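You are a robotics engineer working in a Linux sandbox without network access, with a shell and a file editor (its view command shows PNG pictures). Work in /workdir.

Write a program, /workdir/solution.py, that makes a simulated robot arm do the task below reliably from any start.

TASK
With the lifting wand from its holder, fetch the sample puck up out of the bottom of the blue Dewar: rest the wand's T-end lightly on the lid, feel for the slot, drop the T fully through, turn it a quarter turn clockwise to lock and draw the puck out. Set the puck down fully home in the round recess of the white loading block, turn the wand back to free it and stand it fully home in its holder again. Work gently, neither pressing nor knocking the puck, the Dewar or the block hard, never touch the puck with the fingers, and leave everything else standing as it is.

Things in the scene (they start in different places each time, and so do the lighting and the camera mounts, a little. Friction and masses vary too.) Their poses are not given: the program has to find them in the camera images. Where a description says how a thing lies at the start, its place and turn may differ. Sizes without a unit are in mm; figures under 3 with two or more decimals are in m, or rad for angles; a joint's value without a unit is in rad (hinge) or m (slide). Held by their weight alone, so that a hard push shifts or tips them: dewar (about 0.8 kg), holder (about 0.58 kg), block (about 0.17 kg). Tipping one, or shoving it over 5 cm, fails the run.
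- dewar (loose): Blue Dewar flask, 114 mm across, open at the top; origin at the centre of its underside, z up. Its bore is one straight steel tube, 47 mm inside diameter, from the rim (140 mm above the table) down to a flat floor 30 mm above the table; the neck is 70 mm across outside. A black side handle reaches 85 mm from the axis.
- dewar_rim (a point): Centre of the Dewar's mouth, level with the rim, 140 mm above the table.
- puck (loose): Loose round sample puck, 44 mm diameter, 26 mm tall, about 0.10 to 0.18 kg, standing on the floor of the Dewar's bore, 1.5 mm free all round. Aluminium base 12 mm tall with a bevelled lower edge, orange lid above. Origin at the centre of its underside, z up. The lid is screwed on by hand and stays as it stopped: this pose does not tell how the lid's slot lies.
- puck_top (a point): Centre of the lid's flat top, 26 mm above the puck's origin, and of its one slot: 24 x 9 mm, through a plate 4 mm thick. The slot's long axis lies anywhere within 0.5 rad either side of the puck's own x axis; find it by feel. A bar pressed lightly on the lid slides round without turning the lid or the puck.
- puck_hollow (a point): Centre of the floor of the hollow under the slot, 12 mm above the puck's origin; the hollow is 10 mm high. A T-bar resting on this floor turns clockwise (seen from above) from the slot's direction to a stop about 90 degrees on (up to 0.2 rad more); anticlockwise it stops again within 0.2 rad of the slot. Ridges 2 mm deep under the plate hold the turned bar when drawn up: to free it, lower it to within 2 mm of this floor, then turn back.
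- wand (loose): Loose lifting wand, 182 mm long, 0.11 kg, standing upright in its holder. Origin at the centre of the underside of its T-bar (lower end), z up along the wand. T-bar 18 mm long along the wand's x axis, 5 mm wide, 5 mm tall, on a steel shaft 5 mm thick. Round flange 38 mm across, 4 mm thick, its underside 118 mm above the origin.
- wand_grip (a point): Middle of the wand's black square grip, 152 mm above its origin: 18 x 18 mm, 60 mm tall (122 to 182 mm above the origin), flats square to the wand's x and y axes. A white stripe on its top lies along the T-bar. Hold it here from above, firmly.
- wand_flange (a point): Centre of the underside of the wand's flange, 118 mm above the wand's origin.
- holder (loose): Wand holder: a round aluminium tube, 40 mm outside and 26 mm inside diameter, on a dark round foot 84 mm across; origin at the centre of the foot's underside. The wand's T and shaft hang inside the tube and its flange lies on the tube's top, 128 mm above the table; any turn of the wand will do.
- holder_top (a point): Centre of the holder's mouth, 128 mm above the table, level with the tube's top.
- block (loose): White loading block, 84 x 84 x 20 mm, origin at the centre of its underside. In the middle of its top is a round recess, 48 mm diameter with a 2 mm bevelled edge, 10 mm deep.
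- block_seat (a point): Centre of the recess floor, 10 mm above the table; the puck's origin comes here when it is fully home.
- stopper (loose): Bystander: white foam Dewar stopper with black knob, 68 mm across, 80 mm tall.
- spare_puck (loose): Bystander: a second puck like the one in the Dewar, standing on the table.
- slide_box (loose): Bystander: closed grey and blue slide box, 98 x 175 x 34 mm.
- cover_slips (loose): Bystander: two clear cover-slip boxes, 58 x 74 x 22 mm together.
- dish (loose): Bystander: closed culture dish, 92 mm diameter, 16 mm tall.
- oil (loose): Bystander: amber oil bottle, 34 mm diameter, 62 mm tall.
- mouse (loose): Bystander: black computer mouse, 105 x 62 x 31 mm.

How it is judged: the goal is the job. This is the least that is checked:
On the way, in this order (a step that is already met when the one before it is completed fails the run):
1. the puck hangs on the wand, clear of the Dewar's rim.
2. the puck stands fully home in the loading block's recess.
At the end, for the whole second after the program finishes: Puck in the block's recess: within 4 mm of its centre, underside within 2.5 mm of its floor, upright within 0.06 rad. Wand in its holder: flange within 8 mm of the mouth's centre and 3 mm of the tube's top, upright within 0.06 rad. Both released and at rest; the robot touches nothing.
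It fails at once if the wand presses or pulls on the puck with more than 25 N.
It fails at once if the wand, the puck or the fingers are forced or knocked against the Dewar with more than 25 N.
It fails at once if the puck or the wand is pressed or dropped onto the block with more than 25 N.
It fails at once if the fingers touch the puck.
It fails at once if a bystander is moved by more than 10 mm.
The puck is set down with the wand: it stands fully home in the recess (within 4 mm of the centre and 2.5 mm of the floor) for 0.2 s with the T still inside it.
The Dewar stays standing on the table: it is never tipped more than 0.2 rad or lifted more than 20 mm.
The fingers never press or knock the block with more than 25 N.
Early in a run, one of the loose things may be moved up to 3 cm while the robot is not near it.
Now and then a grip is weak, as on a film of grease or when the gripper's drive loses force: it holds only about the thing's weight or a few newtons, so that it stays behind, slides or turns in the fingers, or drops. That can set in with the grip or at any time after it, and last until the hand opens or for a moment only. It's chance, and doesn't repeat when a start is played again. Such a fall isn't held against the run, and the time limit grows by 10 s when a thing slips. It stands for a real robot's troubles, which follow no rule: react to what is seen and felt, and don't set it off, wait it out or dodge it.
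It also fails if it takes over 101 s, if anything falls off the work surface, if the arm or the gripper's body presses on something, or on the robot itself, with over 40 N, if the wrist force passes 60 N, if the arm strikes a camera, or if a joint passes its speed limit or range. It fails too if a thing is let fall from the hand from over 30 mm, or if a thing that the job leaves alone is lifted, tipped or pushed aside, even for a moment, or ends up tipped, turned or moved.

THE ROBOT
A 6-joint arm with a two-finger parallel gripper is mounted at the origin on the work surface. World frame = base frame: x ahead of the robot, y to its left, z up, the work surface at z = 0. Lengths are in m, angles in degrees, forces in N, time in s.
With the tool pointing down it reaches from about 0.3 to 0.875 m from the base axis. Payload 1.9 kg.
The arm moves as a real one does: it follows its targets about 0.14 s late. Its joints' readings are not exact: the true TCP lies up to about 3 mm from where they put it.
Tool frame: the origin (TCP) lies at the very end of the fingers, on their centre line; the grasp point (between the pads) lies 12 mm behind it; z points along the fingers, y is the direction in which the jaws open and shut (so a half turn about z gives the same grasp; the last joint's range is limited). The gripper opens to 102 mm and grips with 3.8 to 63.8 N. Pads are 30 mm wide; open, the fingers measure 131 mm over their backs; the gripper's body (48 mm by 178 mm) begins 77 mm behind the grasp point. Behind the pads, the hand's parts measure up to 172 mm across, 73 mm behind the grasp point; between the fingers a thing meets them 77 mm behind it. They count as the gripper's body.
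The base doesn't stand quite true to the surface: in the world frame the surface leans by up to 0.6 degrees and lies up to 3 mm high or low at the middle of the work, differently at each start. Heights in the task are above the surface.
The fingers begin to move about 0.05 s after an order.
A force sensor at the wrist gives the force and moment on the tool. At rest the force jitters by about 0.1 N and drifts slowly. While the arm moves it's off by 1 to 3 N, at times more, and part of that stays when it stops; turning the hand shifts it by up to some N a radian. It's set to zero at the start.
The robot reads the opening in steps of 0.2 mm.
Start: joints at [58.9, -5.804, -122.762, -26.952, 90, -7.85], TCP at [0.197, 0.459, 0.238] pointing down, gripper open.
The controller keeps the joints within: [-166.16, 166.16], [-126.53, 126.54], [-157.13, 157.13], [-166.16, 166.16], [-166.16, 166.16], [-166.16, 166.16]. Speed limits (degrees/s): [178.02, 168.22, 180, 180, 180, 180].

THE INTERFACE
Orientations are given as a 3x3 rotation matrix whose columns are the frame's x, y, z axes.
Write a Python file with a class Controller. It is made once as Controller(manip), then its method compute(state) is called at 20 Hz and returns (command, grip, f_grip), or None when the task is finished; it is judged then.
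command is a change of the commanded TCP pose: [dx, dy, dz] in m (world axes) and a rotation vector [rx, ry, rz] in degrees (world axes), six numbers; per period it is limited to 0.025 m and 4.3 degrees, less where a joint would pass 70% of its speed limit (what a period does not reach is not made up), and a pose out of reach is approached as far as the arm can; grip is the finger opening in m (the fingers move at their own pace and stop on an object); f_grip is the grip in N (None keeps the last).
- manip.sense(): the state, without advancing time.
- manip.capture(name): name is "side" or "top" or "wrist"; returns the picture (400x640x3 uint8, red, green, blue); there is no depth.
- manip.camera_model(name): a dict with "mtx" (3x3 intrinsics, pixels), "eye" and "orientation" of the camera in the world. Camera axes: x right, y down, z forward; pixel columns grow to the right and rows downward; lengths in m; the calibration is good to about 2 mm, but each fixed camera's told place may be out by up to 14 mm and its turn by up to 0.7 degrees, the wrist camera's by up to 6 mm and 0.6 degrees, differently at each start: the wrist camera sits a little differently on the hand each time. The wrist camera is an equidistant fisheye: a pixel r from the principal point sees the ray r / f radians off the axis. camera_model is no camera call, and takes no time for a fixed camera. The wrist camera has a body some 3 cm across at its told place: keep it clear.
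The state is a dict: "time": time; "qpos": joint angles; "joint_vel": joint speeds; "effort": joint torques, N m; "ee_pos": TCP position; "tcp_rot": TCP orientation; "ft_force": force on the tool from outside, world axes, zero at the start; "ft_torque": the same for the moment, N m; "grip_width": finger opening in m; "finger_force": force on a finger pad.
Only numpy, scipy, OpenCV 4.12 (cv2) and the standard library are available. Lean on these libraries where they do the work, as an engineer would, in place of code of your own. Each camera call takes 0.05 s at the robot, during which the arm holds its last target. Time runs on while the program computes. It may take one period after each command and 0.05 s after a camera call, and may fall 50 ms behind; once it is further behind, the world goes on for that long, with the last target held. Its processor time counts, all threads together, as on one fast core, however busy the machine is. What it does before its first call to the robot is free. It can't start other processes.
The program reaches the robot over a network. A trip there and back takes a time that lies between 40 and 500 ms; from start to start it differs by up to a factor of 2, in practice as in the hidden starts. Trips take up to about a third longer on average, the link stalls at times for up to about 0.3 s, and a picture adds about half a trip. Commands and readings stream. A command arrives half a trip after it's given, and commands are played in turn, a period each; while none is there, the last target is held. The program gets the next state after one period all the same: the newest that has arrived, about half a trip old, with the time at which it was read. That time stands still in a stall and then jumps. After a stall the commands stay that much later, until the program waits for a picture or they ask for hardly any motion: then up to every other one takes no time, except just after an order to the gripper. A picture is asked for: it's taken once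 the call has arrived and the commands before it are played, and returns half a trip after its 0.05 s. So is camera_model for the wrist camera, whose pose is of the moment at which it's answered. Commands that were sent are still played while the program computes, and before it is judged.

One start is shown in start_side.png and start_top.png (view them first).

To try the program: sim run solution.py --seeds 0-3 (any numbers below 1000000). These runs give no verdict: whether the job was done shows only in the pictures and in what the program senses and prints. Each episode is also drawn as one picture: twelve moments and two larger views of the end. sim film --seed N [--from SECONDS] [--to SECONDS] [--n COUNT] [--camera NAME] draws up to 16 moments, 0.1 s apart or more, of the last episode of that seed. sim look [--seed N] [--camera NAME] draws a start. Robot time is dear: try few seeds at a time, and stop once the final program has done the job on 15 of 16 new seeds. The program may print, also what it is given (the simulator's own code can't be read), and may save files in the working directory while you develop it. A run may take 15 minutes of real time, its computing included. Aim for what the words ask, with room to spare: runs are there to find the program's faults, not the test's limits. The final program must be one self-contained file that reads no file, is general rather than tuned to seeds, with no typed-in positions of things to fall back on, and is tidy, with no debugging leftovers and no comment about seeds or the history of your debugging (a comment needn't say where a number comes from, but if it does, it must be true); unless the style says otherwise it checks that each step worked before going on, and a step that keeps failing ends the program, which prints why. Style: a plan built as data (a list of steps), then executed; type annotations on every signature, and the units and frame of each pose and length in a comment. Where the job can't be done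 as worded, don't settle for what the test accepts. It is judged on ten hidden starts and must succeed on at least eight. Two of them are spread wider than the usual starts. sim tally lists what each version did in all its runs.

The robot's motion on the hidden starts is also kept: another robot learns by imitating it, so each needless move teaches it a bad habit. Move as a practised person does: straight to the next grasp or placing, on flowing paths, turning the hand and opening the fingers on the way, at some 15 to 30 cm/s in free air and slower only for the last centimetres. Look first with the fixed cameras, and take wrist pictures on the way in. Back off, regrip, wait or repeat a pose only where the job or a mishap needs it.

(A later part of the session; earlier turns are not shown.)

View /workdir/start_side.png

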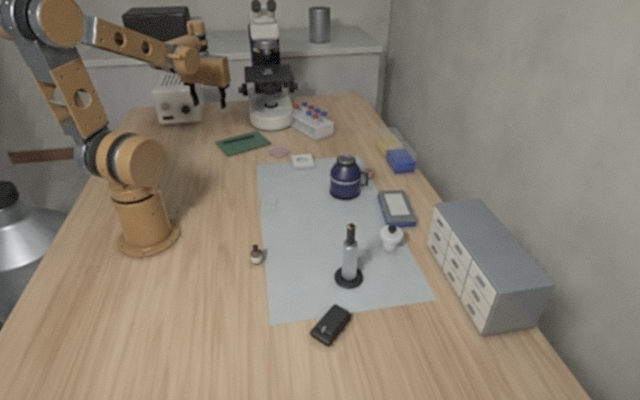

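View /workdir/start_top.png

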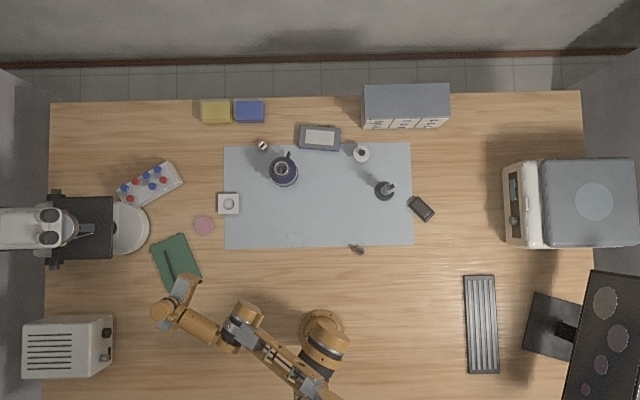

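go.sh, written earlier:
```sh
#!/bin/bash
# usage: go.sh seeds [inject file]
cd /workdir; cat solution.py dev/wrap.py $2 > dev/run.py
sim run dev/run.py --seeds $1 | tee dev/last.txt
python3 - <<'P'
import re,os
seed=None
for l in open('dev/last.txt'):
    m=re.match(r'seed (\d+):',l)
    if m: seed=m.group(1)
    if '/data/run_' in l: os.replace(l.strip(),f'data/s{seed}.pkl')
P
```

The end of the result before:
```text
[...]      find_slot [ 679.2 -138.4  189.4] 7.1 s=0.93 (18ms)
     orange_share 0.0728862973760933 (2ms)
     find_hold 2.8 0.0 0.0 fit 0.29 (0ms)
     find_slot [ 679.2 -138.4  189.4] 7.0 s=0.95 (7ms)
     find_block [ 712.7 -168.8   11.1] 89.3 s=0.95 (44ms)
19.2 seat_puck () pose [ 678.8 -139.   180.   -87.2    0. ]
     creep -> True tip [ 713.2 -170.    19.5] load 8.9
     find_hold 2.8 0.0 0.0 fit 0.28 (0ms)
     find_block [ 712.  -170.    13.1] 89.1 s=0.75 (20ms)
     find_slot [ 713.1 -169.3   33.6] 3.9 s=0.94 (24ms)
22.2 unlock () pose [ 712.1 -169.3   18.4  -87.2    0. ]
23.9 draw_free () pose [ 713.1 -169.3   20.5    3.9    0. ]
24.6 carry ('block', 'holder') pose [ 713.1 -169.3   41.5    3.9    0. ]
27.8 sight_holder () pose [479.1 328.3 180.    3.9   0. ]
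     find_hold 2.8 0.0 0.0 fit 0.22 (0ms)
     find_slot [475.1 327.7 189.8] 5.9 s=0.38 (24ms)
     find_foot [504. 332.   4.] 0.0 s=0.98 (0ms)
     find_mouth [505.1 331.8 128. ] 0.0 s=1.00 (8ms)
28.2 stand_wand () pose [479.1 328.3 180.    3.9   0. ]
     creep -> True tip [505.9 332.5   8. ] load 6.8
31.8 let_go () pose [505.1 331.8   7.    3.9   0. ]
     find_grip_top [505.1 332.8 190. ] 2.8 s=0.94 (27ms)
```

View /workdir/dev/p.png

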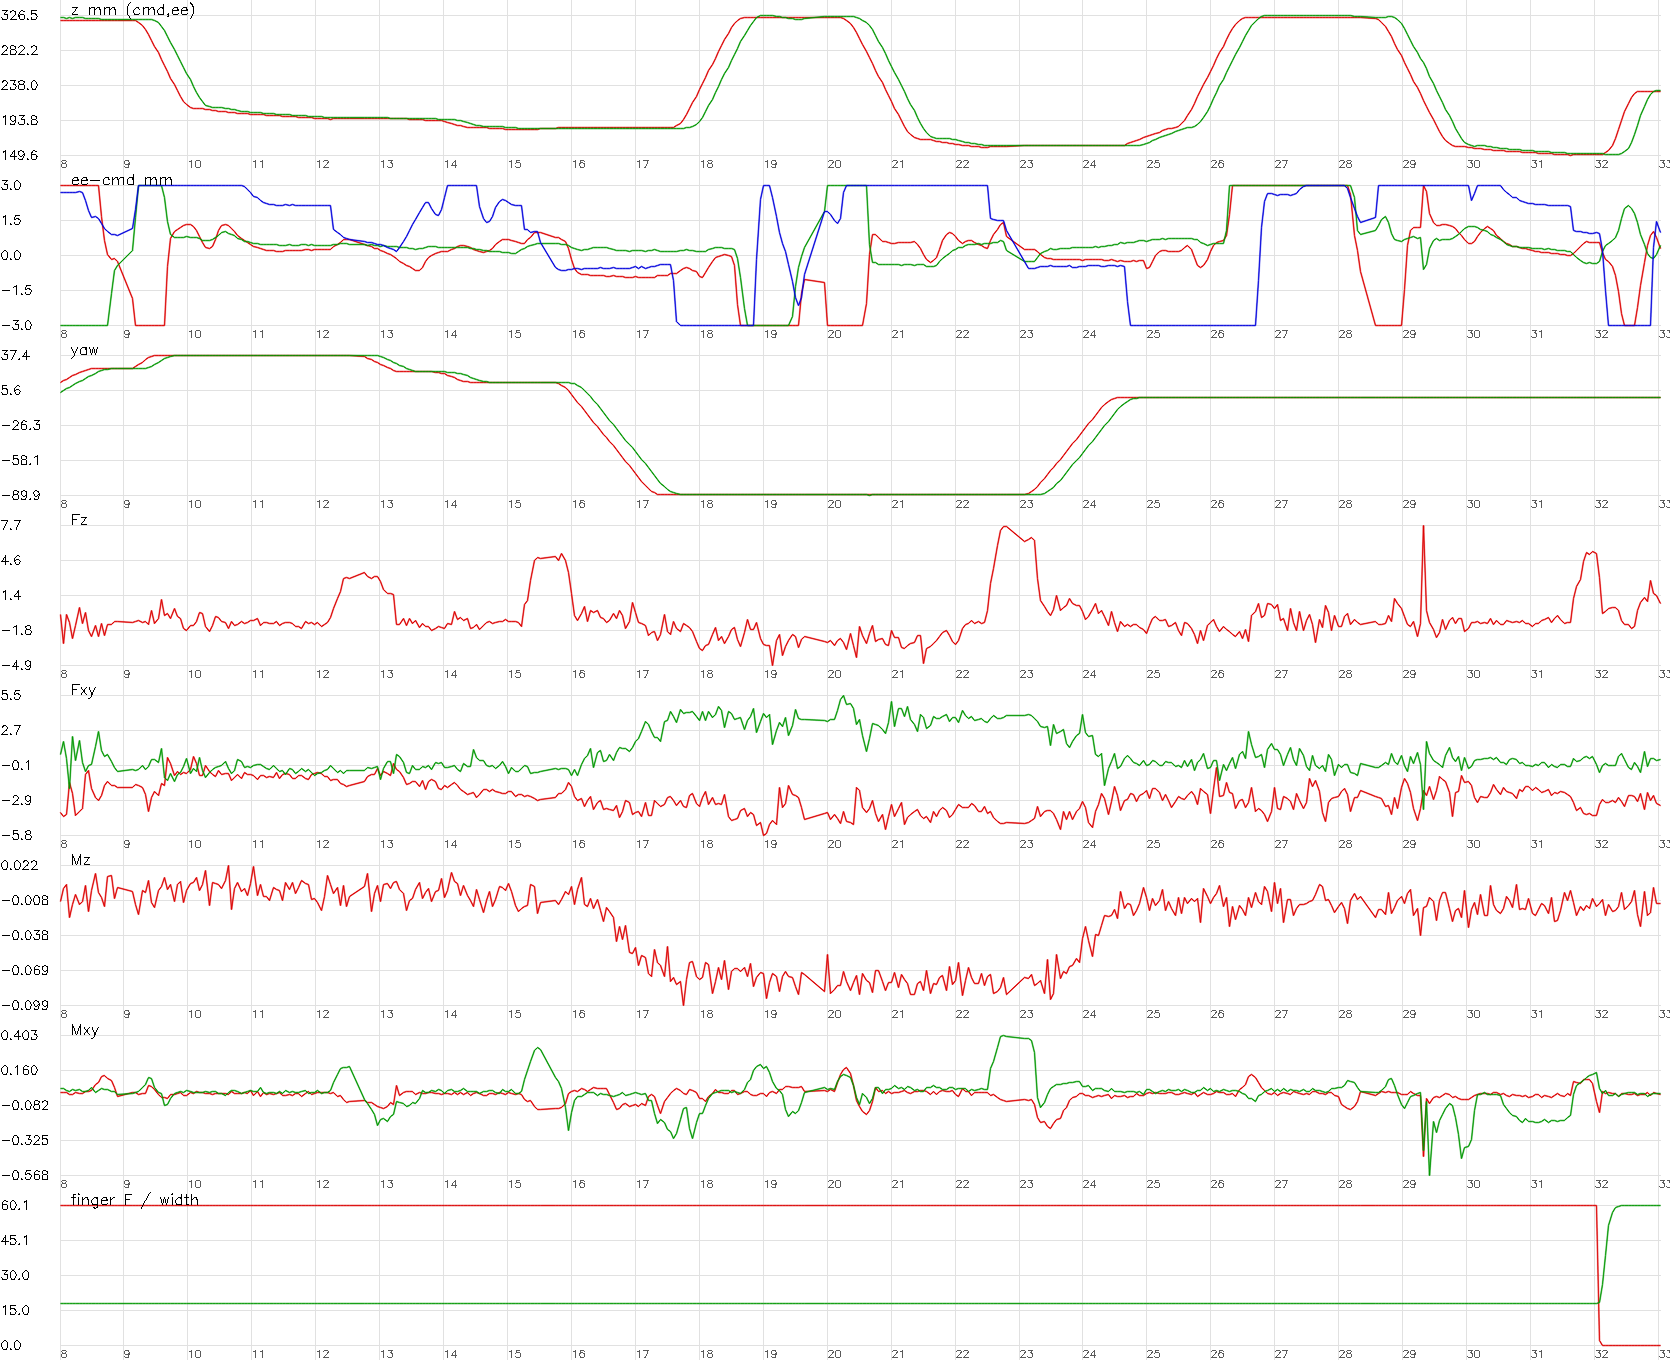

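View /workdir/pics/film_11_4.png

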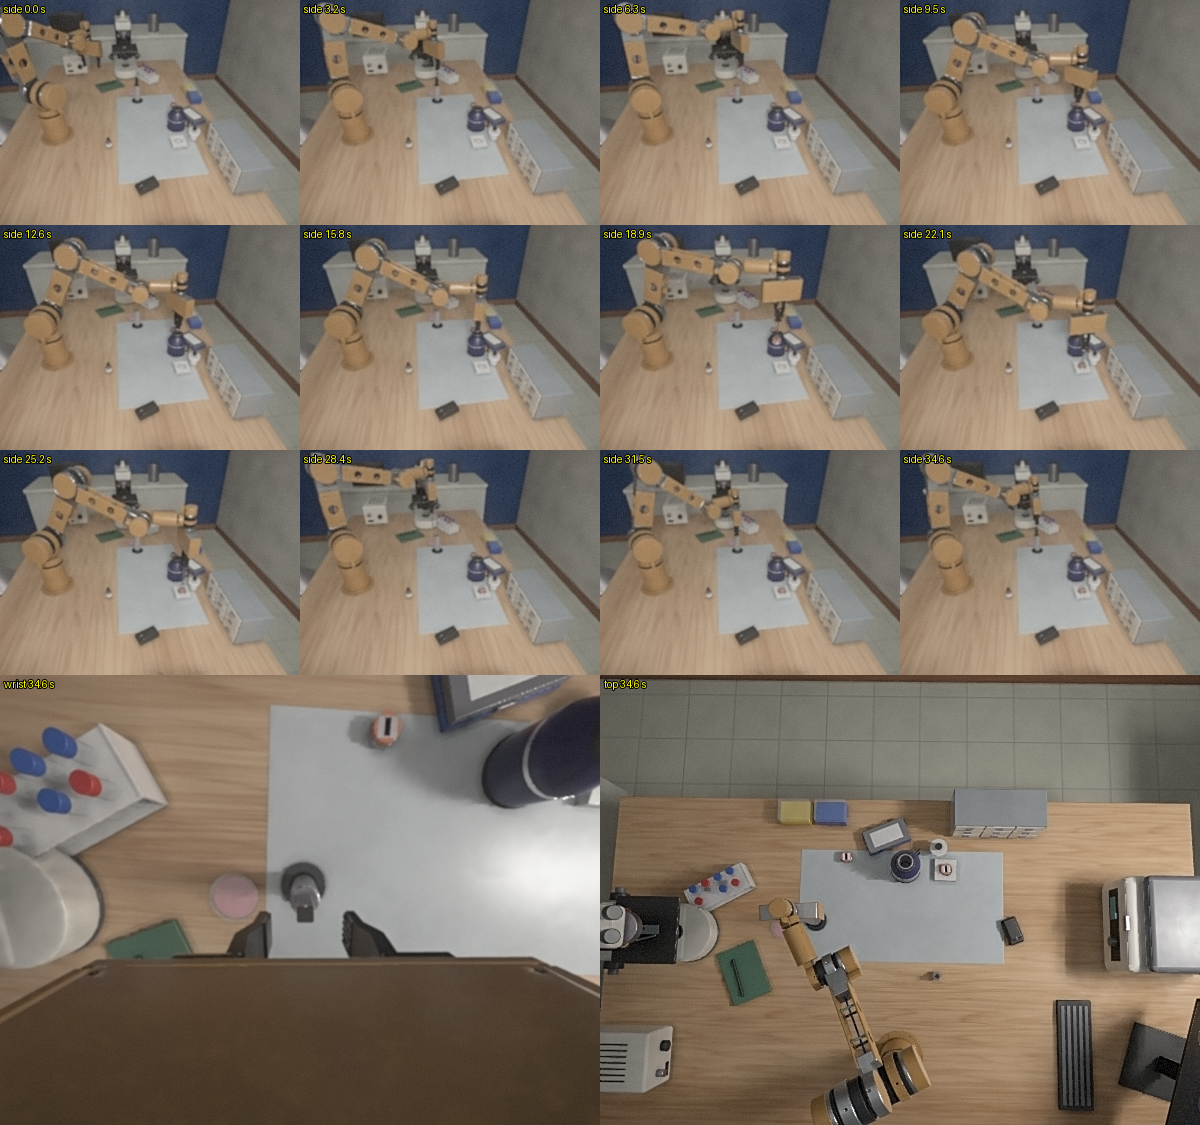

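```bash
cd /workdir; python3 dev/z.py 1:3 1:5 1:7 1:8; cat > dev/t7.py <<'E'
from t5 import *
for s in (1,4):
  for k,v,st in views(s)[1:-1]:
    sl=np.arange(-.004,.008,.00025); f=top_fit(v,Hold(sl[:,None])); 
    t=np.arange(-4,4.1,1.); fl=flange_fit(v,Hold(sl[f.argmax()]+t[:,None]*.00115,t[:,None]))
    print(s,k,round(st['time'],1),'%.2f'%(sl[f.argmax()]*1e3),(f[::3]*100).astype(int),(fl*100).astype(int))
E
python3 dev/t7.py
```

View /workdir/dev/m.png

```text
1 3 9.1 3.00 [ 0  0  0  0  0  0 13 17 21 25 23 17  0  0  0  0] [ 6  6 11 43 72 76 52 19  4]
1 4 12.7 3.00 [ 0  0  0  0  0  4 16 21 25 27 27 20  0  0  0  0] [14  9 13 27 23 20 22 14 13]
1 5 15.7 3.00 [ 0  0  0  0  0  5 15 20 24 27 26 20  0  0  0  0] [ 8  7  9 14 13 20 22 12 10]
1 6 19.8 3.00 [ 0  0  0  0  0  0  5 17 24 28 28 23 16 10  5  0] [16 26 44 61 59 40 19  9  6]
1 7 23.0 3.00 [ 0  0  0  0  0  0  0  8 21 26 26 22 16 12  8  3] [15 22 35 48 50 34 14  8 12]
1 8 28.5 1.50 [ 0  0  0  0  0  7 22 26 25 25 23 14  0  0  0  0] [ 7  6  8 37 79 90 81 44 10]
4 3 7.8 2.75 [ 0  0  0  0  0  6 11 16 20 20 18 13  7  2  0  0] [12 14 22 51 79 84 69 29  7]
4 4 11.6 2.75 [ 0  0  0  0  0  0  7 14 18 20 19 16 11  6  1  0] [13 14 25 34 27 18 19 12 13]
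4 5 14.9 3.00 [ 0  0  0  0  0  0  8 14 19 21 20 17 12  6  1  0] [11 14 21 30 31 23 18 11 12]
4 6 19.2 2.75 [ 0  0  0  0  0 11 17 23 27 28 26 20 13  6  0  0] [ 7 20 41 55 49 43 31 18 14]
4 7 22.2 2.75 [ 0  0  0  0  0  8 17 22 26 27 25 20 13  6  0  0] [ 6 19 39 53 43 37 32 24 22]
4 8 28.2 2.75 [ 0  0  0  0  0  0 10 16 20 22 19 15  9  4  0  0] [ 9 12 24 47 73 76 57 22  4]
```

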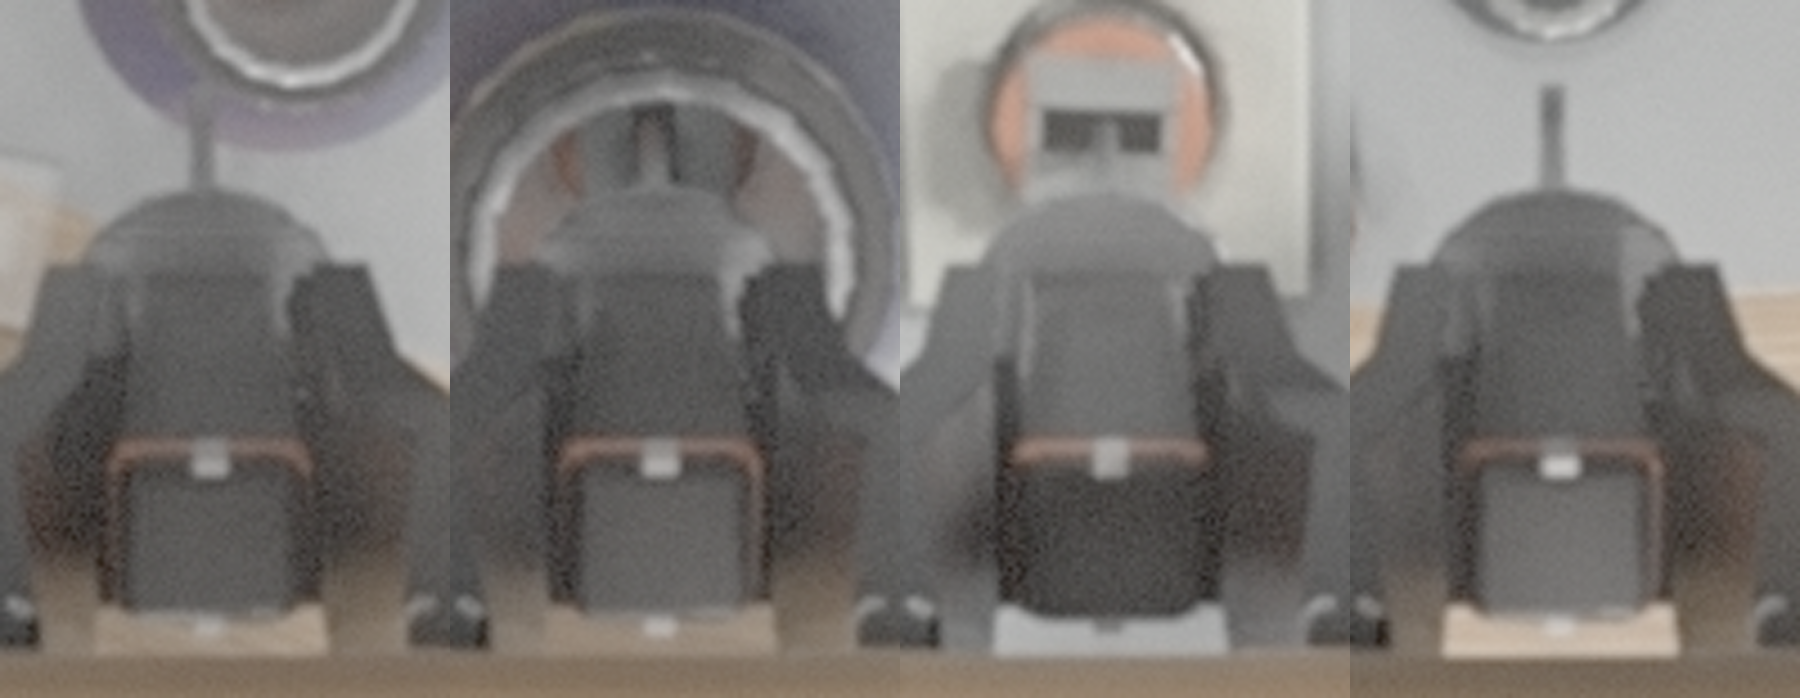

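```bash
cd /workdir; cat > dev/t8.py <<'E'
from t5 import *
for s in (1,2,4):
    V=views(s); k,v,st=V[-2]
    x=np.arange(.002,.014,.0005); h=Hold(.002); 
    print(s,k,'T end',np.round(np.exp(v.sample(h.point(x[None],0.,0.))[0])-8))
    y=np.arange(-.005,.0051,.0005); print('   T y',np.round(np.exp(v.sample(h.point(0.003,y[None],0.002))[0])-8))
    for a in (-50,0,50):
        r=np.arange(.015,.022,.0005)[None]; print('   flange',a,np.round(np.exp(v.sample(h.point(r*np.cos(np.radians(a+10)),r*np.sin(np.radians(a+10)),.122))[0])-8))
    x=np.arange(-.012,-.006,.0005)[None]; print('   far',np.round(np.exp(v.sample(h.point(x,.004,.182))[0])-8))
E
python3 dev/t8.py; python3 dev/z.py 1:8 2:8 4:8 4:3
```

View /workdir/dev/m.png

```text
1 8 T end [ 74.  76.  78.  81.  85.  91.  99. 108. 117. 126. 133. 137. 140. 141. 142. 140. 138. 136. 134. 133. 131. 129. 128. 127.]
   T y [147. 146. 143. 139. 131. 120. 108.  96.  85.  80.  76.  77.  80.  87.  96. 107. 119. 131. 138. 144. 147.]
   flange -50 [ 68.  69.  69.  70.  73.  85. 104. 126. 140. 148. 150. 150. 149. 149.]
   flange 0 [ 64.  63.  63.  66.  75.  92. 114. 136. 149. 153. 154. 153. 153. 153.]
   flange 50 [ 67.  64.  65.  68.  76.  93. 115. 135. 148. 154. 156. 156. 156. 156.]
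   far [ 76. 103. 131. 149. 154. 152. 149. 144. 131. 116. 106. 100.]
2 8 T end [ 86.  86.  86.  86.  86.  88.  90.  95. 102. 110. 119. 129. 136. 142. 145. 147. 147. 147. 146. 146. 145. 145. 145. 145.]
   T y [151. 150. 146. 139. 130. 118. 106.  94.  89.  85.  86.  90.  97. 107. 118. 130. 141. 146. 149. 150. 150.]
   flange -50 [ 67.  67.  68.  71.  77.  86. 101. 121. 139. 149. 153. 154. 153. 152.]
   flange 0 [ 70.  69.  69.  73.  85. 101. 119. 135. 145. 150. 151. 151. 151. 151.]
   flange 50 [ 51.  53.  63.  90. 126. 150. 159. 157. 154. 154. 154. 154. 154. 154.]
   far [112. 127. 135. 137. 136. 130. 114.  90.  63.  44.  35.  33.]
4 8 T end [115. 116. 116. 117. 118. 119. 122. 125. 130. 135. 141. 143. 145. 145. 144. 141. 139. 136. 133. 130. 125. 118. 108.  98.]
   T y [151. 151. 149. 145. 138. 131. 125. 119. 116. 115. 116. 119. 125. 134. 143. 151. 158. 159. 160. 159. 157.]
   flange -50 [ 93.  93.  92.  89.  88.  95. 111. 131. 147. 155. 157. 157. 157. 157.]
   flange 0 [ 91.  91.  92.  94. 100. 111. 129. 145. 155. 160. 161. 160. 159. 159.]
   flange 50 [ 57.  55.  54.  56.  68.  86. 105. 122. 136. 144. 152. 155. 157. 159.]
   far [72. 79. 84. 83. 79. 74. 72. 70. 69. 71. 72. 69.]
```

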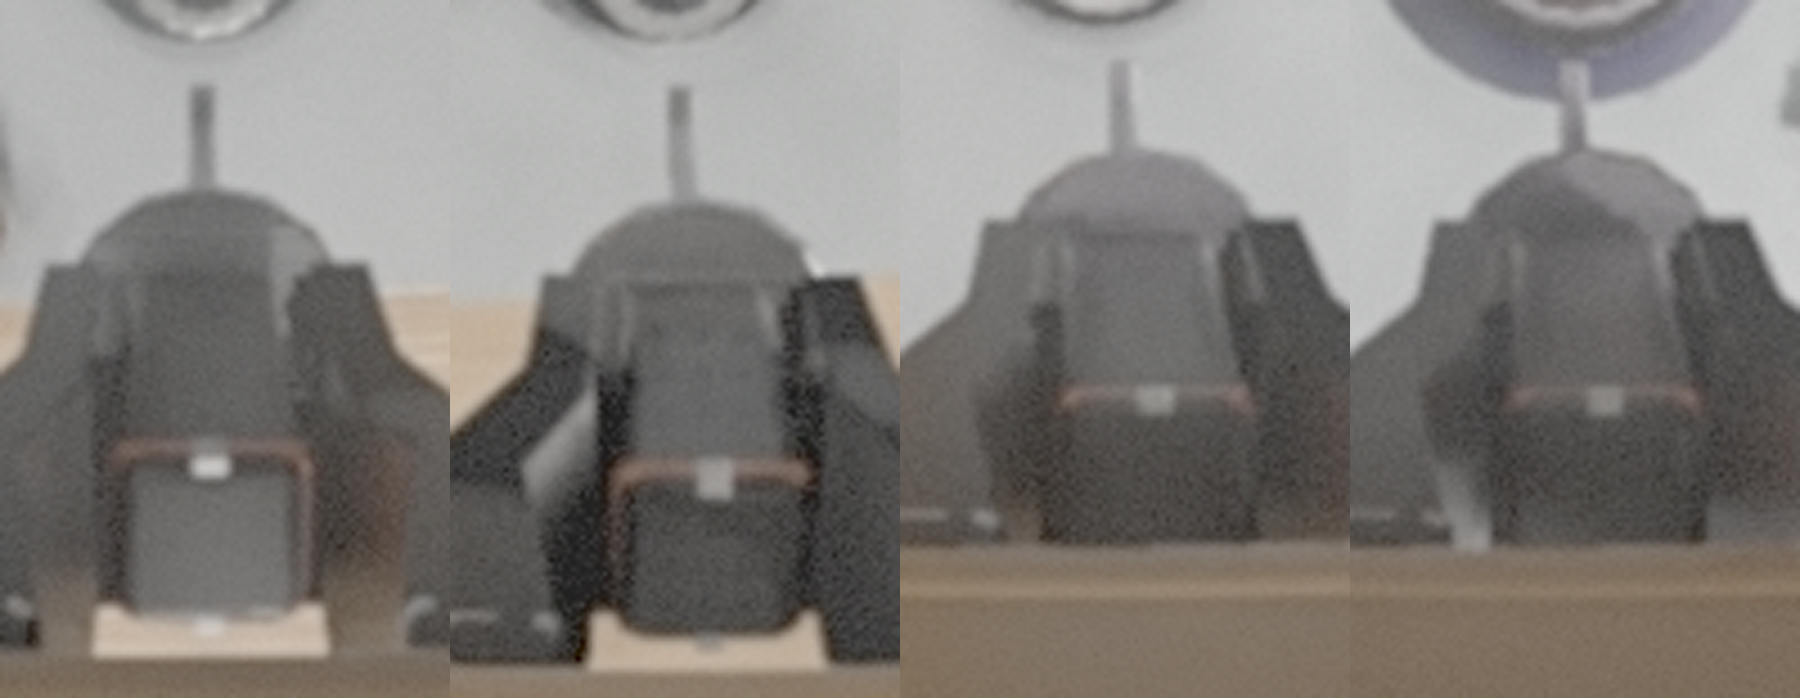

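```bash
cd /workdir; cat dev/fw.py > dev/e4.py; cat >> dev/e4.py <<'E'
class Controller(Base):
    name='e4'
    def run(s):
        H=np.array([.5957,.2460])
        s.pic('start'); s.grip=.05; s.f=60
        yield from s.move([*H,.25],77); yield from s.move([*H,.15],77); yield from s.wait(.4); s.grip=0; yield from s.wait(.5); s.pic('grasp')
        yield from s.move([*H,.305],77); yield from s.move([H[0]-.1,H[1]-.05,.305],77); yield from s.wait(.3); s.pic('lift')
E
sim run dev/e4.py --seeds 0; cat > dev/t9.py <<'E'
from t5 import *
P=pickle.load(open('data/e4.pkl','rb'))['pics']; _,im,cm,st,_,_=P[0]; A=st['tcp_rot']
e,R,q=calibrate_mount(View.of(im,cm['mtx'],A.T@(cm['eye']-st['ee_pos']),A.T@cm['orientation'],True))
v=View.of(P[2][1],cm['mtx'],e,R,True)
G=grid(np.array([0,0,.141]),140,.00025); o=np.dstack([np.exp(v.sample(G,np.ascontiguousarray(v.colour[...,c])))-8 for c in (2,1,0)])[::-1]
o=cv2.resize((o*1.4).clip(0,255).astype(np.uint8),None,fx=2,fy=2); cv2.rectangle(o,(281-72,281-20),(281+72,281+20),(0,255,0))
tile([o,cv2.resize(P[2][1][150:330,250:430,::-1],(562,562),interpolation=cv2.INTER_CUBIC)],2)
E
python3 dev/t9.py
```

View /workdir/dev/m.png

```text
seed 0: ran (8.41 s)
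  peaks (forces smoothed over 0.04 s; joint_speed as a share of its limit): {'wrist_N': 6.07, 'joint_speed': 0.23}
seed 0 drawn, picture: /workdir/pics/film_12_0.png
1 run
```

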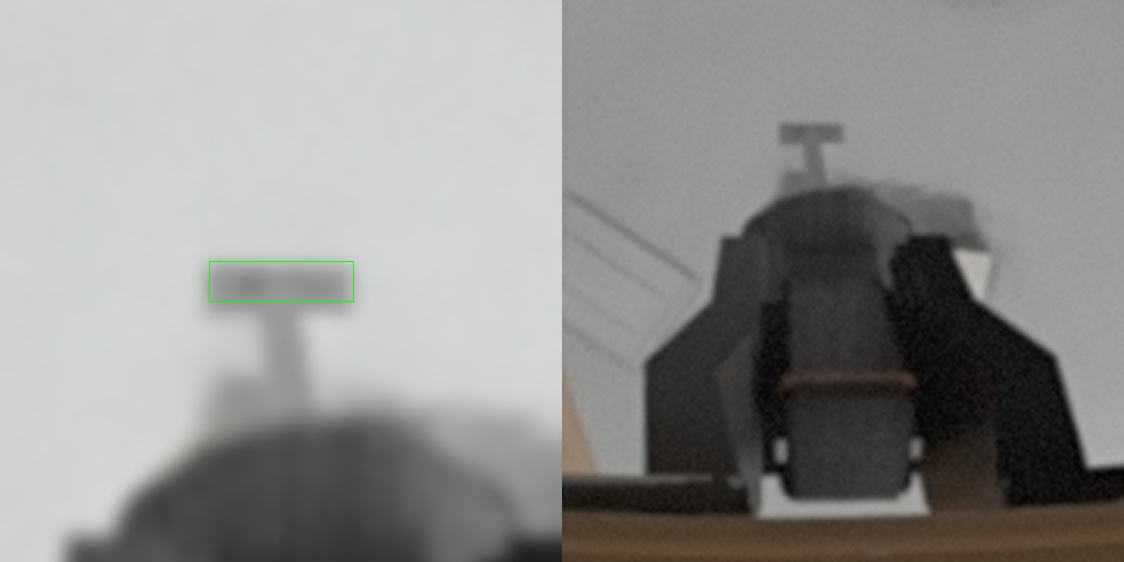

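```bash
cd /workdir; cat > dev/ed.py <<'E'
class Ed:
    def __init__(s,p='/workdir/solution.py'): s.p=p; s.s=open(p).read()
    def between(s,a,b,new):
        i=s.s.index(a); j=s.s.index(b,i) if b else len(s.s); s.s=s.s[:i]+new+s.s[j:]
    def rep(s,a,b):
        assert a in s.s,a
        s.s=s.s.replace(a,b)
    def save(s): open(s.p,'w').write(s.s)
E
python3 - <<'E'
import sys; sys.path.insert(0,'dev')
from ed import Ed
e=Ed()
e.rep('''    rises = (level(side, middle, TOP_AT - 0.0023) - level(side, middle, TOP_AT - 0.0047),
             level(side - 0.0009, middle, TOP_AT) - level(side - 0.0021, middle, TOP_AT),
             inside - level(side - 0.0006, (-0.004, 0.004), TOP_AT))
    return np.cbrt(np.prod(np.maximum(rises, 0.0), axis=0)) / (inside + 60)
''','''    end = level(side - 0.0008, middle, TOP_AT) - level(side - 0.0017, middle, TOP_AT)
    below = inside - level(side, middle, TOP_AT - 0.006)
    beside = inside - level(side - 0.0006, (-0.004, 0.004), TOP_AT)
    return np.maximum(end, 0.0) / (inside + 60) * np.prod(np.clip([below, beside], 0.0, 12.0) / 12.0, axis=0)
''')
e.rep("(0.0165, 0.0181)","(0.0172, 0.0188)")
e.between('def find_lean(','def find_lean(','''def find_bar_end(view: View, hold: Hold) -> Optional[float]:
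    """How far the T-bar's near end lies beyond where `hold` puts it, if a tool-frame view shows it."""
    offsets = np.arange(-0.004, 0.00401, 0.0002)

    def colours(along: Sequence[float], y: float) -> Array:
        points = hold.point(BAR_LENGTH / 2 + offsets[:, None] + np.array(along), y, 0.004)
        return np.stack([np.exp(view.sample(points, layer)).mean(axis=1) for layer in cv2.split(view.colour)])

    def stands_out(along: Sequence[float]) -> Array:
        return colours(along, 0.0) - (colours(along, -0.0045) + colours(along, 0.0045)) / 2

    step = np.linalg.norm(stands_out([-0.001]) - stands_out([0.001]), axis=0)
    before, beyond = (np.linalg.norm(stands_out(along), axis=0) for along in ([-0.0035, -0.002], [0.002, 0.0035]))
    best = int(np.argmax(step * (before > 2 * beyond)))
    clear = step[best] > 18 and before[best] > 2 * beyond[best] and 0 < best < len(offsets) - 1
    return float(offsets[best]) if clear else None


''')
e.rep("BLOCK_SIDE = 0.084","BAR_LENGTH = 0.018\nBLOCK_SIDE = 0.084")
e.save()
E
cat > dev/t6.py <<'E'
from t5 import *
for s in (0,1,2,4):
  if s:
    L=[l for l in load(s)['log'] if l[0]['finger_force']>40][0]; print('grasp ee-cmd tool',L[2].T@(L[0]['ee_pos']-L[1])*1e3)
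  for k,v,st in (e3() if s==0 else views(s)[1:-1]):
    a=find_hold(v,Hold(),.02,None); b=find_hold(v,Hold(.03),.001,None); r=find_bar_end(v,a)
    print(s,k,'%.2f fit %.2f | free %.1f %.1f'%(a.slide*1e3,top_fit(v,Hold(np.array([[a.slide]])))[0],b.slide*1e3,b.tilt),r and round(r*1e3,1))
E
python3 dev/t6.py
```

```text
0 grasp 1.00 fit 0.24 | free 1.0 0.0 None
0 lift 1.00 fit 0.23 | free 0.5 -0.5 -2.2
0 D 1.00 fit 0.21 | free -1.5 -2.0 -0.8
0 D 1.00 fit 0.20 | free -1.5 -2.0 -1.4
0 lid 0.25 fit 0.27 | free -2.0 -2.0 None
0 locked 0.25 fit 0.30 | free 12.0 15.0 None
0 out 0.25 fit 0.30 | free 0.5 0.0 None
0 B 0.25 fit 0.26 | free -1.0 -1.0 None
0 B 0.25 fit 0.25 | free -1.5 -1.5 None
0 seated 1.25 fit 0.25 | free -1.5 -2.0 None
0 unlocked 0.25 fit 0.31 | free -0.5 -0.5 -0.6
0 free 0.25 fit 0.31 | free -0.5 -0.5 None
0 H 1.00 fit 0.19 | free 1.0 0.0 -2.2
grasp ee-cmd tool [ 0.4 -0.5 -1.2]
1 3 2.25 fit 0.26 | free 2.0 0.0 None
1 4 2.25 fit 0.27 | free 1.0 -1.0 None
1 5 2.25 fit 0.26 | free 12.5 14.0 None
1 6 1.50 fit 0.27 | free 0.5 -1.0 None
1 7 1.75 fit 0.24 | free 0.5 -1.0 None
1 8 2.25 fit 0.30 | free 2.0 0.0 -2.6
grasp ee-cmd tool [ 0.3 -0.4 -0.4]
2 3 0.00 fit 0.24 | free 0.0 0.0 -1.0
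2 4 0.00 fit 0.25 | free -1.0 -1.0 None
2 5 0.00 fit 0.22 | free -1.0 -1.0 None
2 6 0.00 fit 0.26 | free -1.5 -1.0 None
2 7 0.00 fit 0.26 | free -1.5 -1.0 None
2 8 0.00 fit 0.24 | free 0.0 0.0 -1.0
grasp ee-cmd tool [ 0.5 -0.3 -0.7]
4 3 1.75 fit 0.18 | free 2.0 0.0 -2.0
4 4 2.75 fit 0.17 | free 14.0 15.0 -0.2
4 5 2.75 fit 0.18 | free 13.5 14.0 3.2
4 6 1.75 fit 0.19 | free -0.5 -1.5 None
4 7 0.75 fit 0.18 | free -0.5 -1.0 None
4 8 2.75 fit 0.18 | free 2.5 0.0 -2.2
```

```bash
cd /workdir; python3 - <<'E'
s=open('dev/ba.py').read()
s=s.replace("Rt=st['tcp_rot']\n","Rt=Rot.from_rotvec([v[10],v[11],0],degrees=True).as_matrix()@st['tcp_rot']\n").replace("v0=np.zeros(10)","v0=np.zeros(12); v0[6]=5.2; v0[:6]=[2.85,-3.96,1.81,-.39,.13,.19]")
s=s[:s.index("for name,pr,sel")]+'''
for pr in ([3,3,.01,1,1,1,.001,.001,.001,.001,2,2],[.01]*3+[.001]*7+[2,2]):
    r=least_squares(lambda v:np.r_[np.concatenate([epi(*p,v) for p in pairs]),(v-v0)/pr*.3],v0,loss='cauchy',f_scale=.3,x_scale=pr)
    print(r.x,len(r.fun),np.median(np.abs(r.fun)),'\\n   +-',np.sqrt(np.diag(np.linalg.inv(r.jac.T@r.jac)))*.3)
'''
open('dev/ba3.py','w').write(s)
E
python3 dev/ba3.py data/e2.pkl;python3 dev/ba3.py data/e1.pkl; cat > dev/t10.py <<'E'
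from t5 import *
I=[]
for s in sys.argv[1:]:
  for k,v,st in views(s)[2:4]:
    G=grid(np.array([0,0,.141 if k==4 else .127]),100,.00025); o=np.dstack([np.exp(v.sample(G,np.ascontiguousarray(v.colour[...,c])))-8 for c in (2,1,0)])[::-1]
    o=cv2.resize(((o/o.max())**.7*255).clip(0,255).astype(np.uint8),None,fx=2,fy=2); cv2.rectangle(o,(201-36,201-96),(201+36,201+96),(0,255,0)); I.append(o)
tile(I,4)
E
python3 dev/t10.py 1 2 4
```

View /workdir/dev/m.png

```text
[ 3.66 -4.23  1.81 -0.51  0.2   0.21  5.2   0.    0.    0.   -0.11 -0.  ] 1697 0.4395537272998131 
   +- [0.28 0.13 0.01 0.01 0.03 0.03 0.   0.   0.   0.   0.05 0.05]
[ 2.85 -4.39  1.81 -0.53  0.3   0.19  5.2   0.    0.    0.   -0.04 -0.02] 1697 0.44620497223330335 
   +- [0.01 0.12 0.01 0.01 0.01 0.   0.   0.   0.   0.   0.05 0.04]
[ 5.5  -4.5   1.81 -0.57  0.    0.44  5.2  -0.    0.    0.    0.09 -0.16] 626 0.22701608964163472 
   +- [0.76 0.33 0.01 0.04 0.11 0.06 0.   0.   0.   0.   0.09 0.13]
[ 2.85 -3.96  1.81 -0.49  0.13  0.19  5.2   0.    0.    0.   -0.23 -0.04] 626 0.256492565262485 
   +- [0.01 0.01 0.01 0.01 0.   0.   0.   0.   0.   0.   0.08 0.07]
```

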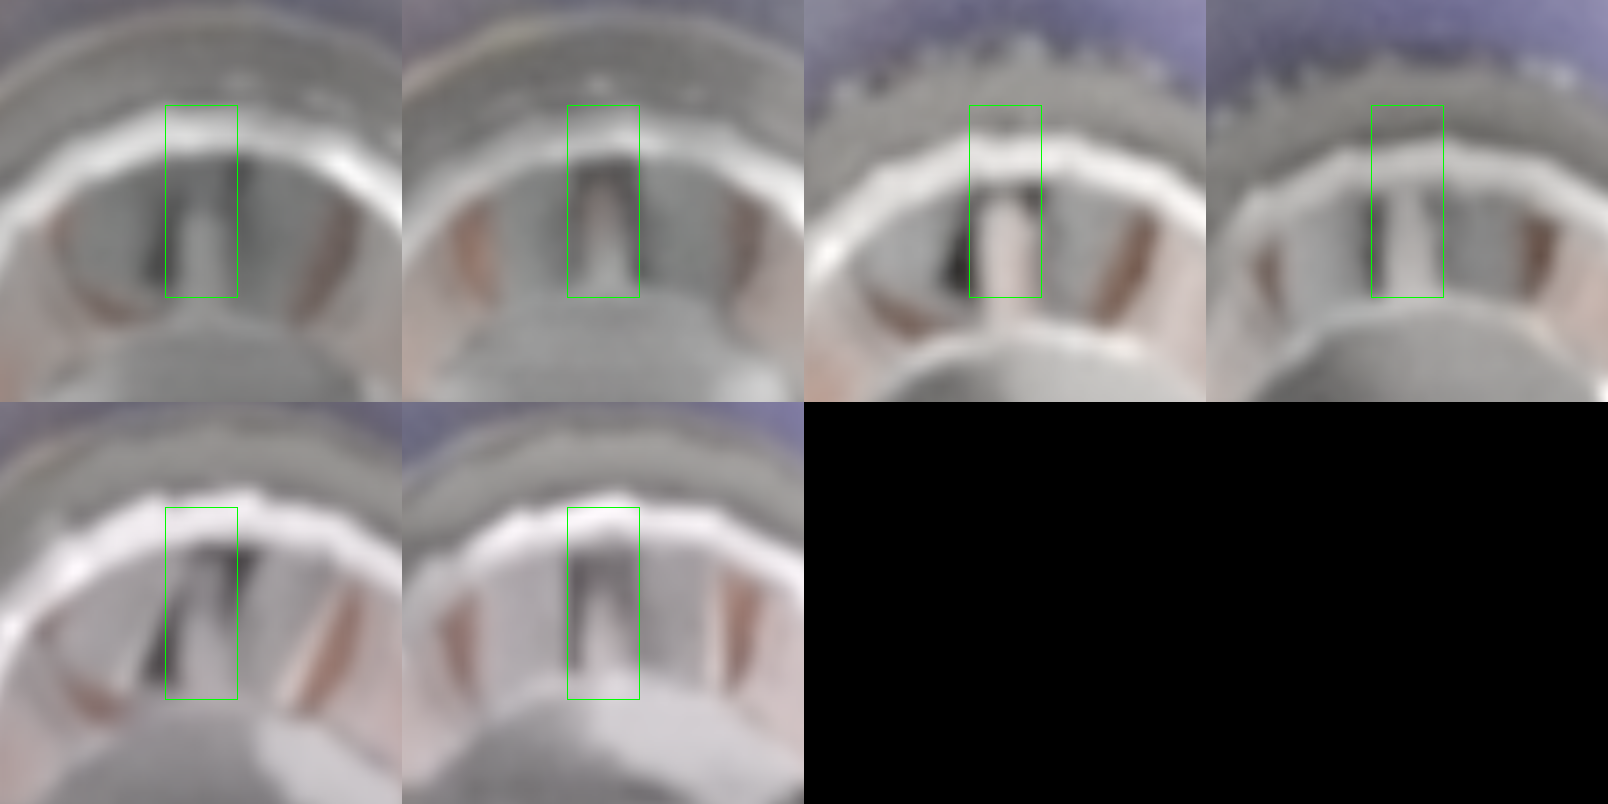

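```bash
cd /workdir; python3 - <<'E'
import sys; sys.path.insert(0,'dev')
from ed import Ed
e=Ed()
e.rep("allowed = 0.0015 if self.hold_seen else 0.008","allowed = 0.0025 if self.hold_seen else 0.008")
e.between('    def look(','    def look(','''    def sight_tip(self, view: View) -> None:
        """Track the wand while its T-bar is in plain sight, which also shows a slight lean."""
        self.track_wand(view)
        offset = find_bar_end(self.in_hand(view), self.hold)
        if offset is not None:
            leaning = self.hold._replace(tilt=self.hold.tilt + np.degrees(0.8 * offset / GRIP_AT))
            self.set_hold(find_hold(self.in_hand(view), leaning, np.inf, None))

    def surface(self, point: Array) -> Array:
        """The point of the surface under `point`, from a plane through the heights felt so far."""
        def terms(p: Array) -> Array:
            return np.array([0.003, 0.006 * (p[0] - 0.55), 0.006 * p[1]])  # likely height and slopes
        felt = np.array(list(self.felt.values())).reshape(-1, 3)
        a = np.array([terms(p) for p in felt]).reshape(-1, 3)
        weights = np.linalg.solve(a.T @ a + 0.001 ** 2 * np.eye(3), a.T @ felt[:, 2])
        return at_height(point, terms(point) @ weights)

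''')
e.rep('''        self.spares: dict''','''        self.felt: dict[str, Array] = {}  # points of the surface whose height is known by touch
        self.grasped_at = np.zeros(3)  # the tip when the jaws last closed
        self.spares: dict''')
e.rep("        self.holding, self.hold_seen, self.weak = True, False, False\n","        self.holding, self.hold_seen, self.weak = True, False, False\n        self.grasped_at = self.tip()\n")
e.between('def find_mouth(','def find_grip_top(','''def find_mouth(view: View, near: Array) -> Found:
    """The mouth of the empty holder, at the height of `near`."""
    rough = scan(view, near, 0.008, 0.001, lambda _: ring(0.013, 0.020))
    x, score = fit(view, lambda x: circle(at_height(x, near[2]), x[2]),
                   np.r_[rough.place[:2], 0.013], [0.002, 0.002, 0.0005])
    return Found(at_height(x, near[2]), 0.0, score)


''')
e.between('def find_rim(','def find_slot(','''def find_rim(view: View, near: Array) -> Found:
    """The Dewar's bright steel rim, at the height of `near`."""
    rough = scan(view, near, SEARCH, 0.0015, lambda _: ring(0.0232, 0.0278))
    return scan(view, rough.place, 0.002, 0.0005, lambda _: ring(0.0232, 0.0278), faint=0.015)


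''')
e.between('def find_block(','def top_fit(','''def find_block(view: View, near: Array, reach: float) -> Found:
    """The centre of the block's top, at the height of `near`."""
    def square(centre: Array, angle: float, side: float = BLOCK_SIDE - 0.001) -> Outline:
        return rectangle(centre, (side, side), angle, bright=True)

    rough = scan(view, near, reach, 0.002, lambda a: square(ORIGIN, a), range(0, 90, 4), 0.015)
    x, score = fit(view, lambda x: square(at_height(x, near[2]), x[2], x[3]),
                   np.r_[rough.place[:2], rough.angle, BLOCK_SIDE - 0.001], [0.003, 0.003, 5, 0.001])
    return Found(at_height(x, near[2]), float(x[2]), score)


''')
e.rep("at_height(near, 0.004), SEARCH","at_height(near, 0.006), SEARCH")
e.between('    def sight_dewar(','    def rest_on_lid(','''    def sight_dewar(self) -> Action:
        view = yield from self.look()
        self.sight_tip(view)
        if not self.felt and not self.weak:
            self.felt["holder"] = self.grasped_at - (self.hold.slide + STOWED_TIP_Z) * UP
        expected = self.surface(self.places["dewar"])
        rim = find_rim(view, expected + RIM_Z * UP)
        if rim.score < 0.5:
            raise self.not_seen("dewar")
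        self.places["dewar"] = rim.place - RIM_Z * UP
        lid = self.places["dewar"] + LID_Z * UP
        self.slot = find_slot(view, lid, 0.004, np.arange(0, 180, 7.5))
        if self.slot.score < 0.55:
            if np.linalg.norm(self.places["dewar"] - expected) > 0.005:
                raise Setback("the lid is hidden by the rim")
            self.slot = Found(lid, 0.0, 0.0)

''')
e.rep('''        self.places["dewar"] = self.tip() - (LID_Z - HOLLOW_DEPTH) * UP''','''        self.places["dewar"] = self.felt["dewar"] = self.tip() - (LID_Z - HOLLOW_DEPTH) * UP''')
e.rep('''find_block(view, at_height(self.places["block"], BLOCK_Z), SEARCH)''','''find_block(view, self.surface(self.places["block"]) + BLOCK_Z * UP, SEARCH)''')
e.rep('''        if self.tip()[2] > self.places["block"][2] + SEATED_TIP_Z + 0.007:
''','''        high = self.tip()[2] - self.places["block"][2] - SEATED_TIP_Z
        aside = np.linalg.norm((slot.place - self.places["block"])[:2])
        if high > 0.008 or (high > 0.003 and aside > 0.003):
''')
e.rep('''            raise Setback("the puck stands on the edge of the recess")
''','''            raise Setback("the puck stands on the edge of the recess")
        self.places["block"] = at_height(self.places["block"], self.tip()[2] - SEATED_TIP_Z)
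        self.felt["block"] = self.places["block"]
''')
e.between('    def sight_holder(','    def stand_wand(','''    def sight_holder(self) -> Action:
        view = yield from self.look()
        if self.hanging_puck(view) is not None:
            raise Setback("the puck still hangs on the wand", "carry the puck to the block")
        self.sight_tip(view)
        foot = find_foot(view, self.places["holder"])
        if foot.score < 0.45:
            raise Setback("the holder is not seen")
        self.places["holder"] = self.surface(foot.place)
        mouth = find_mouth(view, self.places["holder"] + MOUTH_Z * UP)
        if mouth.score < 0.5:
            raise Setback("the holder's mouth is not seen")
        self.places["holder"] = mouth.place - MOUTH_Z * UP

''')
e.rep("        aim, last = self.pose[:2].copy(), self.state\n","        aim, last, recoil = self.pose[:2].copy(), self.state, 0.0008\n")
e.rep('''                self.pose[2] += 0.0009 + 0.3 * (speed - CREEP_SPEED)
''','''                self.pose[2] += recoil + min(self.load(), 5.0) / STIFFNESS + 0.3 * (speed - CREEP_SPEED)
                recoil /= 2
''')
e.rep("return slot if orange > 0.04 and (slot.score > 0.55 or orange < 0.3) else None","return slot if 0.03 < orange < 0.25 and slot.score > 0.5 else None")
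e.rep('''        orange = orange_share(view, slot.place if slot.score > 0.55 else lid)''','''        orange = orange_share(view, slot.place)''')
e.rep("self.track_wand(view, slot.place if slot.score > 0.55 else None)","self.track_wand(view, slot.place)")
e.rep(" * (slot.score > 0.55)","")
e.save()
w=Ed('dev/wrap.py'); w.rep("find_hold find_lean","find_hold find_lean find_bar_end"); w.save()
E
dev/go.sh 3,5,6,7 || dev/go.sh 5-7; python3 dev/txt.py 3 5 6 7
```

```text
seed 3: ran (35.35 s, 0.38 s of it while the program computed)
  peaks (forces smoothed over 0.04 s; joint_speed as a share of its limit): {'wrist_N': 5.28, 'joint_speed': 0.4}
  printed:
    Done at 34.0 s.
    /workdir/data/run_1799215749108418_-1883318.pkl
seed 5: stopped at 36.63 s: the force at the wrist passed 60 N (36.63 s, 0.4 s of it while the program computed)
  peaks (forces smoothed over 0.04 s; joint_speed as a share of its limit): {'wrist_N': 61.88, 'joint_speed': 0.53}
seed 6: ran (35.38 s, 0.45 s of it while the program computed)
  peaks (forces smoothed over 0.04 s; joint_speed as a share of its limit): {'wrist_N': 8.22, 'joint_speed': 0.51}
  printed:
    Done at 34.0 s.
    /workdir/data/run_1799215749399383_-1561094.pkl
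seed 7: ran (35.69 s, 0.35 s of it while the program computed)
  peaks (forces smoothed over 0.04 s; joint_speed as a share of its limit): {'wrist_N': 8.07, 'joint_speed': 0.4}
  printed:
    Done at 34.3 s.
    /workdir/data/run_1799215749432560_-1591851.pkl
seed 3 drawn, picture: /workdir/pics/film_16_3.png
seed 5 drawn, picture: /workdir/pics/film_16_5.png
seed 6 drawn, picture: /workdir/pics/film_16_6.png
seed 7 drawn, picture: /workdir/pics/film_16_7.png
4 run
== 3
0.0 survey () pose [197.2 459.2  98.3  66.8   0. ]
     calibrate_mount (array([-0.8, -1.9,  2.6]), 0.9) (12ms)
     survey_table {'dewar': array([552., 264.]), 'block': array([448.,  44.]), 'holder': array([ 680., -240.])} (242ms)
0.0 take_wand ('holder', 0.01) pose [197.2 459.2  98.3  66.8   0. ]
     find_foot [ 680. -218.    6.] 0.0 s=0.90 (0ms)
     find_grip_top [ 680.4 -222.   192. ] 13.2 s=0.94 (22ms)
6.0 carry ('holder', 'dewar') pose [ 680.4 -222.    10.    13.2    0. ]
9.2 sight_dewar () pose [529.3 253.4 180.   25.    0. ]
     find_hold 2.5 0.0 0.0 fit 0.19 (0ms)
     find_bar_end 0.0004000000000000019 (7ms)
     find_hold 3.0 0.1 0.0 fit 0.19 (0ms)
     find_rim [549.5 277.  138.6] 0.0 s=0.98 (8ms)
     find_slot [549.7 278.   54.6] 2.8 s=0.93 (21ms)
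9.6 rest_on_lid () pose [529.6 253.6 177.   25.    0. ]
     creep -> True tip [550.1 278.3  53.3] load 3.3
     find_hold 2.5 0.1 0.0 fit 0.17 (2ms)
12.8 feel_for_slot () pose [ 5.497e+02  2.780e+02  5.340e+01  2.780e+01 -1.000e-01]
     creep -> False tip [550.2 278.1  51.6] load 0.1
14.1 drop_through () pose [ 5.497e+02  2.780e+02  5.020e+01  1.100e+01 -1.000e-01]
     creep -> True tip [550.6 278.3  39.6] load 5.6
     find_hold 3.3 0.1 0.0 fit 0.17 (0ms)
15.9 lock () pose [ 5.497e+02  2.780e+02  3.940e+01  2.800e+00 -1.000e-01]
17.8 carry ('dewar', 'block') pose [ 5.497e+02  2.780e+02  4.110e+01 -9.920e+01 -1.000e-01]
20.0 sight_block () pose [ 4.52e+02  6.87e+01  1.80e+02 -9.92e+01 -1.00e-01]
     find_slot [452.9  68.9 188.8] -3.1 s=0.95 (15ms)
     orange_share 0.0849645980841316 (4ms)
     find_hold 3.3 0.1 0.0 fit 0.24 (0ms)
     find_slot [452.9  68.9 188.8] -3.1 s=0.95 (8ms)
     find_block [468.3  50.8  17.7] 1.1 s=0.75 (44ms)
20.4 seat_puck () pose [ 4.52e+02  6.87e+01  1.80e+02 -9.92e+01 -1.00e-01]
     creep -> True tip [467.9  50.8  18.2] load 4.6
     find_hold 3.3 0.1 0.0 fit 0.23 (0ms)
     find_block [468.1  48.9  17.7] 1.0 s=0.78 (24ms)
     find_slot [467.9  50.9  32.3] -3.0 s=0.95 (20ms)
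24.4 unlock () pose [ 4.672e+02  5.100e+01  1.830e+01 -9.920e+01 -1.000e-01]
26.1 draw_free () pose [ 4.679e+02  5.090e+01  1.950e+01 -3.000e+00 -1.000e-01]
26.9 carry ('block', 'holder') pose [ 4.679e+02  5.090e+01  4.050e+01 -3.000e+00 -1.000e-01]
29.2 sight_holder () pose [ 6.550e+02 -2.167e+02  1.800e+02 -3.000e+00 -1.000e-01]
     find_slot [ 678.5 -206.2  190. ] 62.9 s=0.47 (19ms)
     orange_share 0.0 (0ms)
     find_hold 3.0 0.1 0.0 fit 0.15 (4ms)
     find_bar_end 0.0010000000000000026 (4ms)
     find_hold 3.0 0.4 0.0 fit 0.15 (0ms)
     find_foot [ 682. -220.    6.] 0.0 s=0.97 (4ms)
     find_mouth [ 679.7 -221.2  125.3] 0.0 s=1.00 (4ms)
29.6 stand_wand () pose [ 6.558e+02 -2.167e+02  1.800e+02 -3.000e+00 -1.000e-01]
     creep -> True tip [ 680.3 -221.4    7.4] load 4.6
32.7 let_go () pose [ 6.797e+02 -2.212e+02  7.300e+00 -3.000e+00 -4.000e-01]
     find_grip_top [ 679.8 -221.   189.4] -3.9 s=0.92 (24ms)
== 5
Traceback (most recent call last):
  File "/workdir/dev/txt.py", line 3, in <module>
    print('==',s); print('\n'.join(load(s)['txt']))
                                   ~~~~^^^
  File "/workdir/dev/ld.py", line 3, in load
    def load(s): return pickle.load(open(f'/workdir/data/s{s}.pkl' if str(s).isdigit() else s,'rb'))
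                                    ~~~~^^^^^^^^^^^^^^^^^^^^^^^^^^^^^^^^^^^^^^^^^^^^^^^^^^^^^^^^^^^
FileNotFoundError: [Errno 2] No such file or directory: '/workdir/data/s5.pkl'
```

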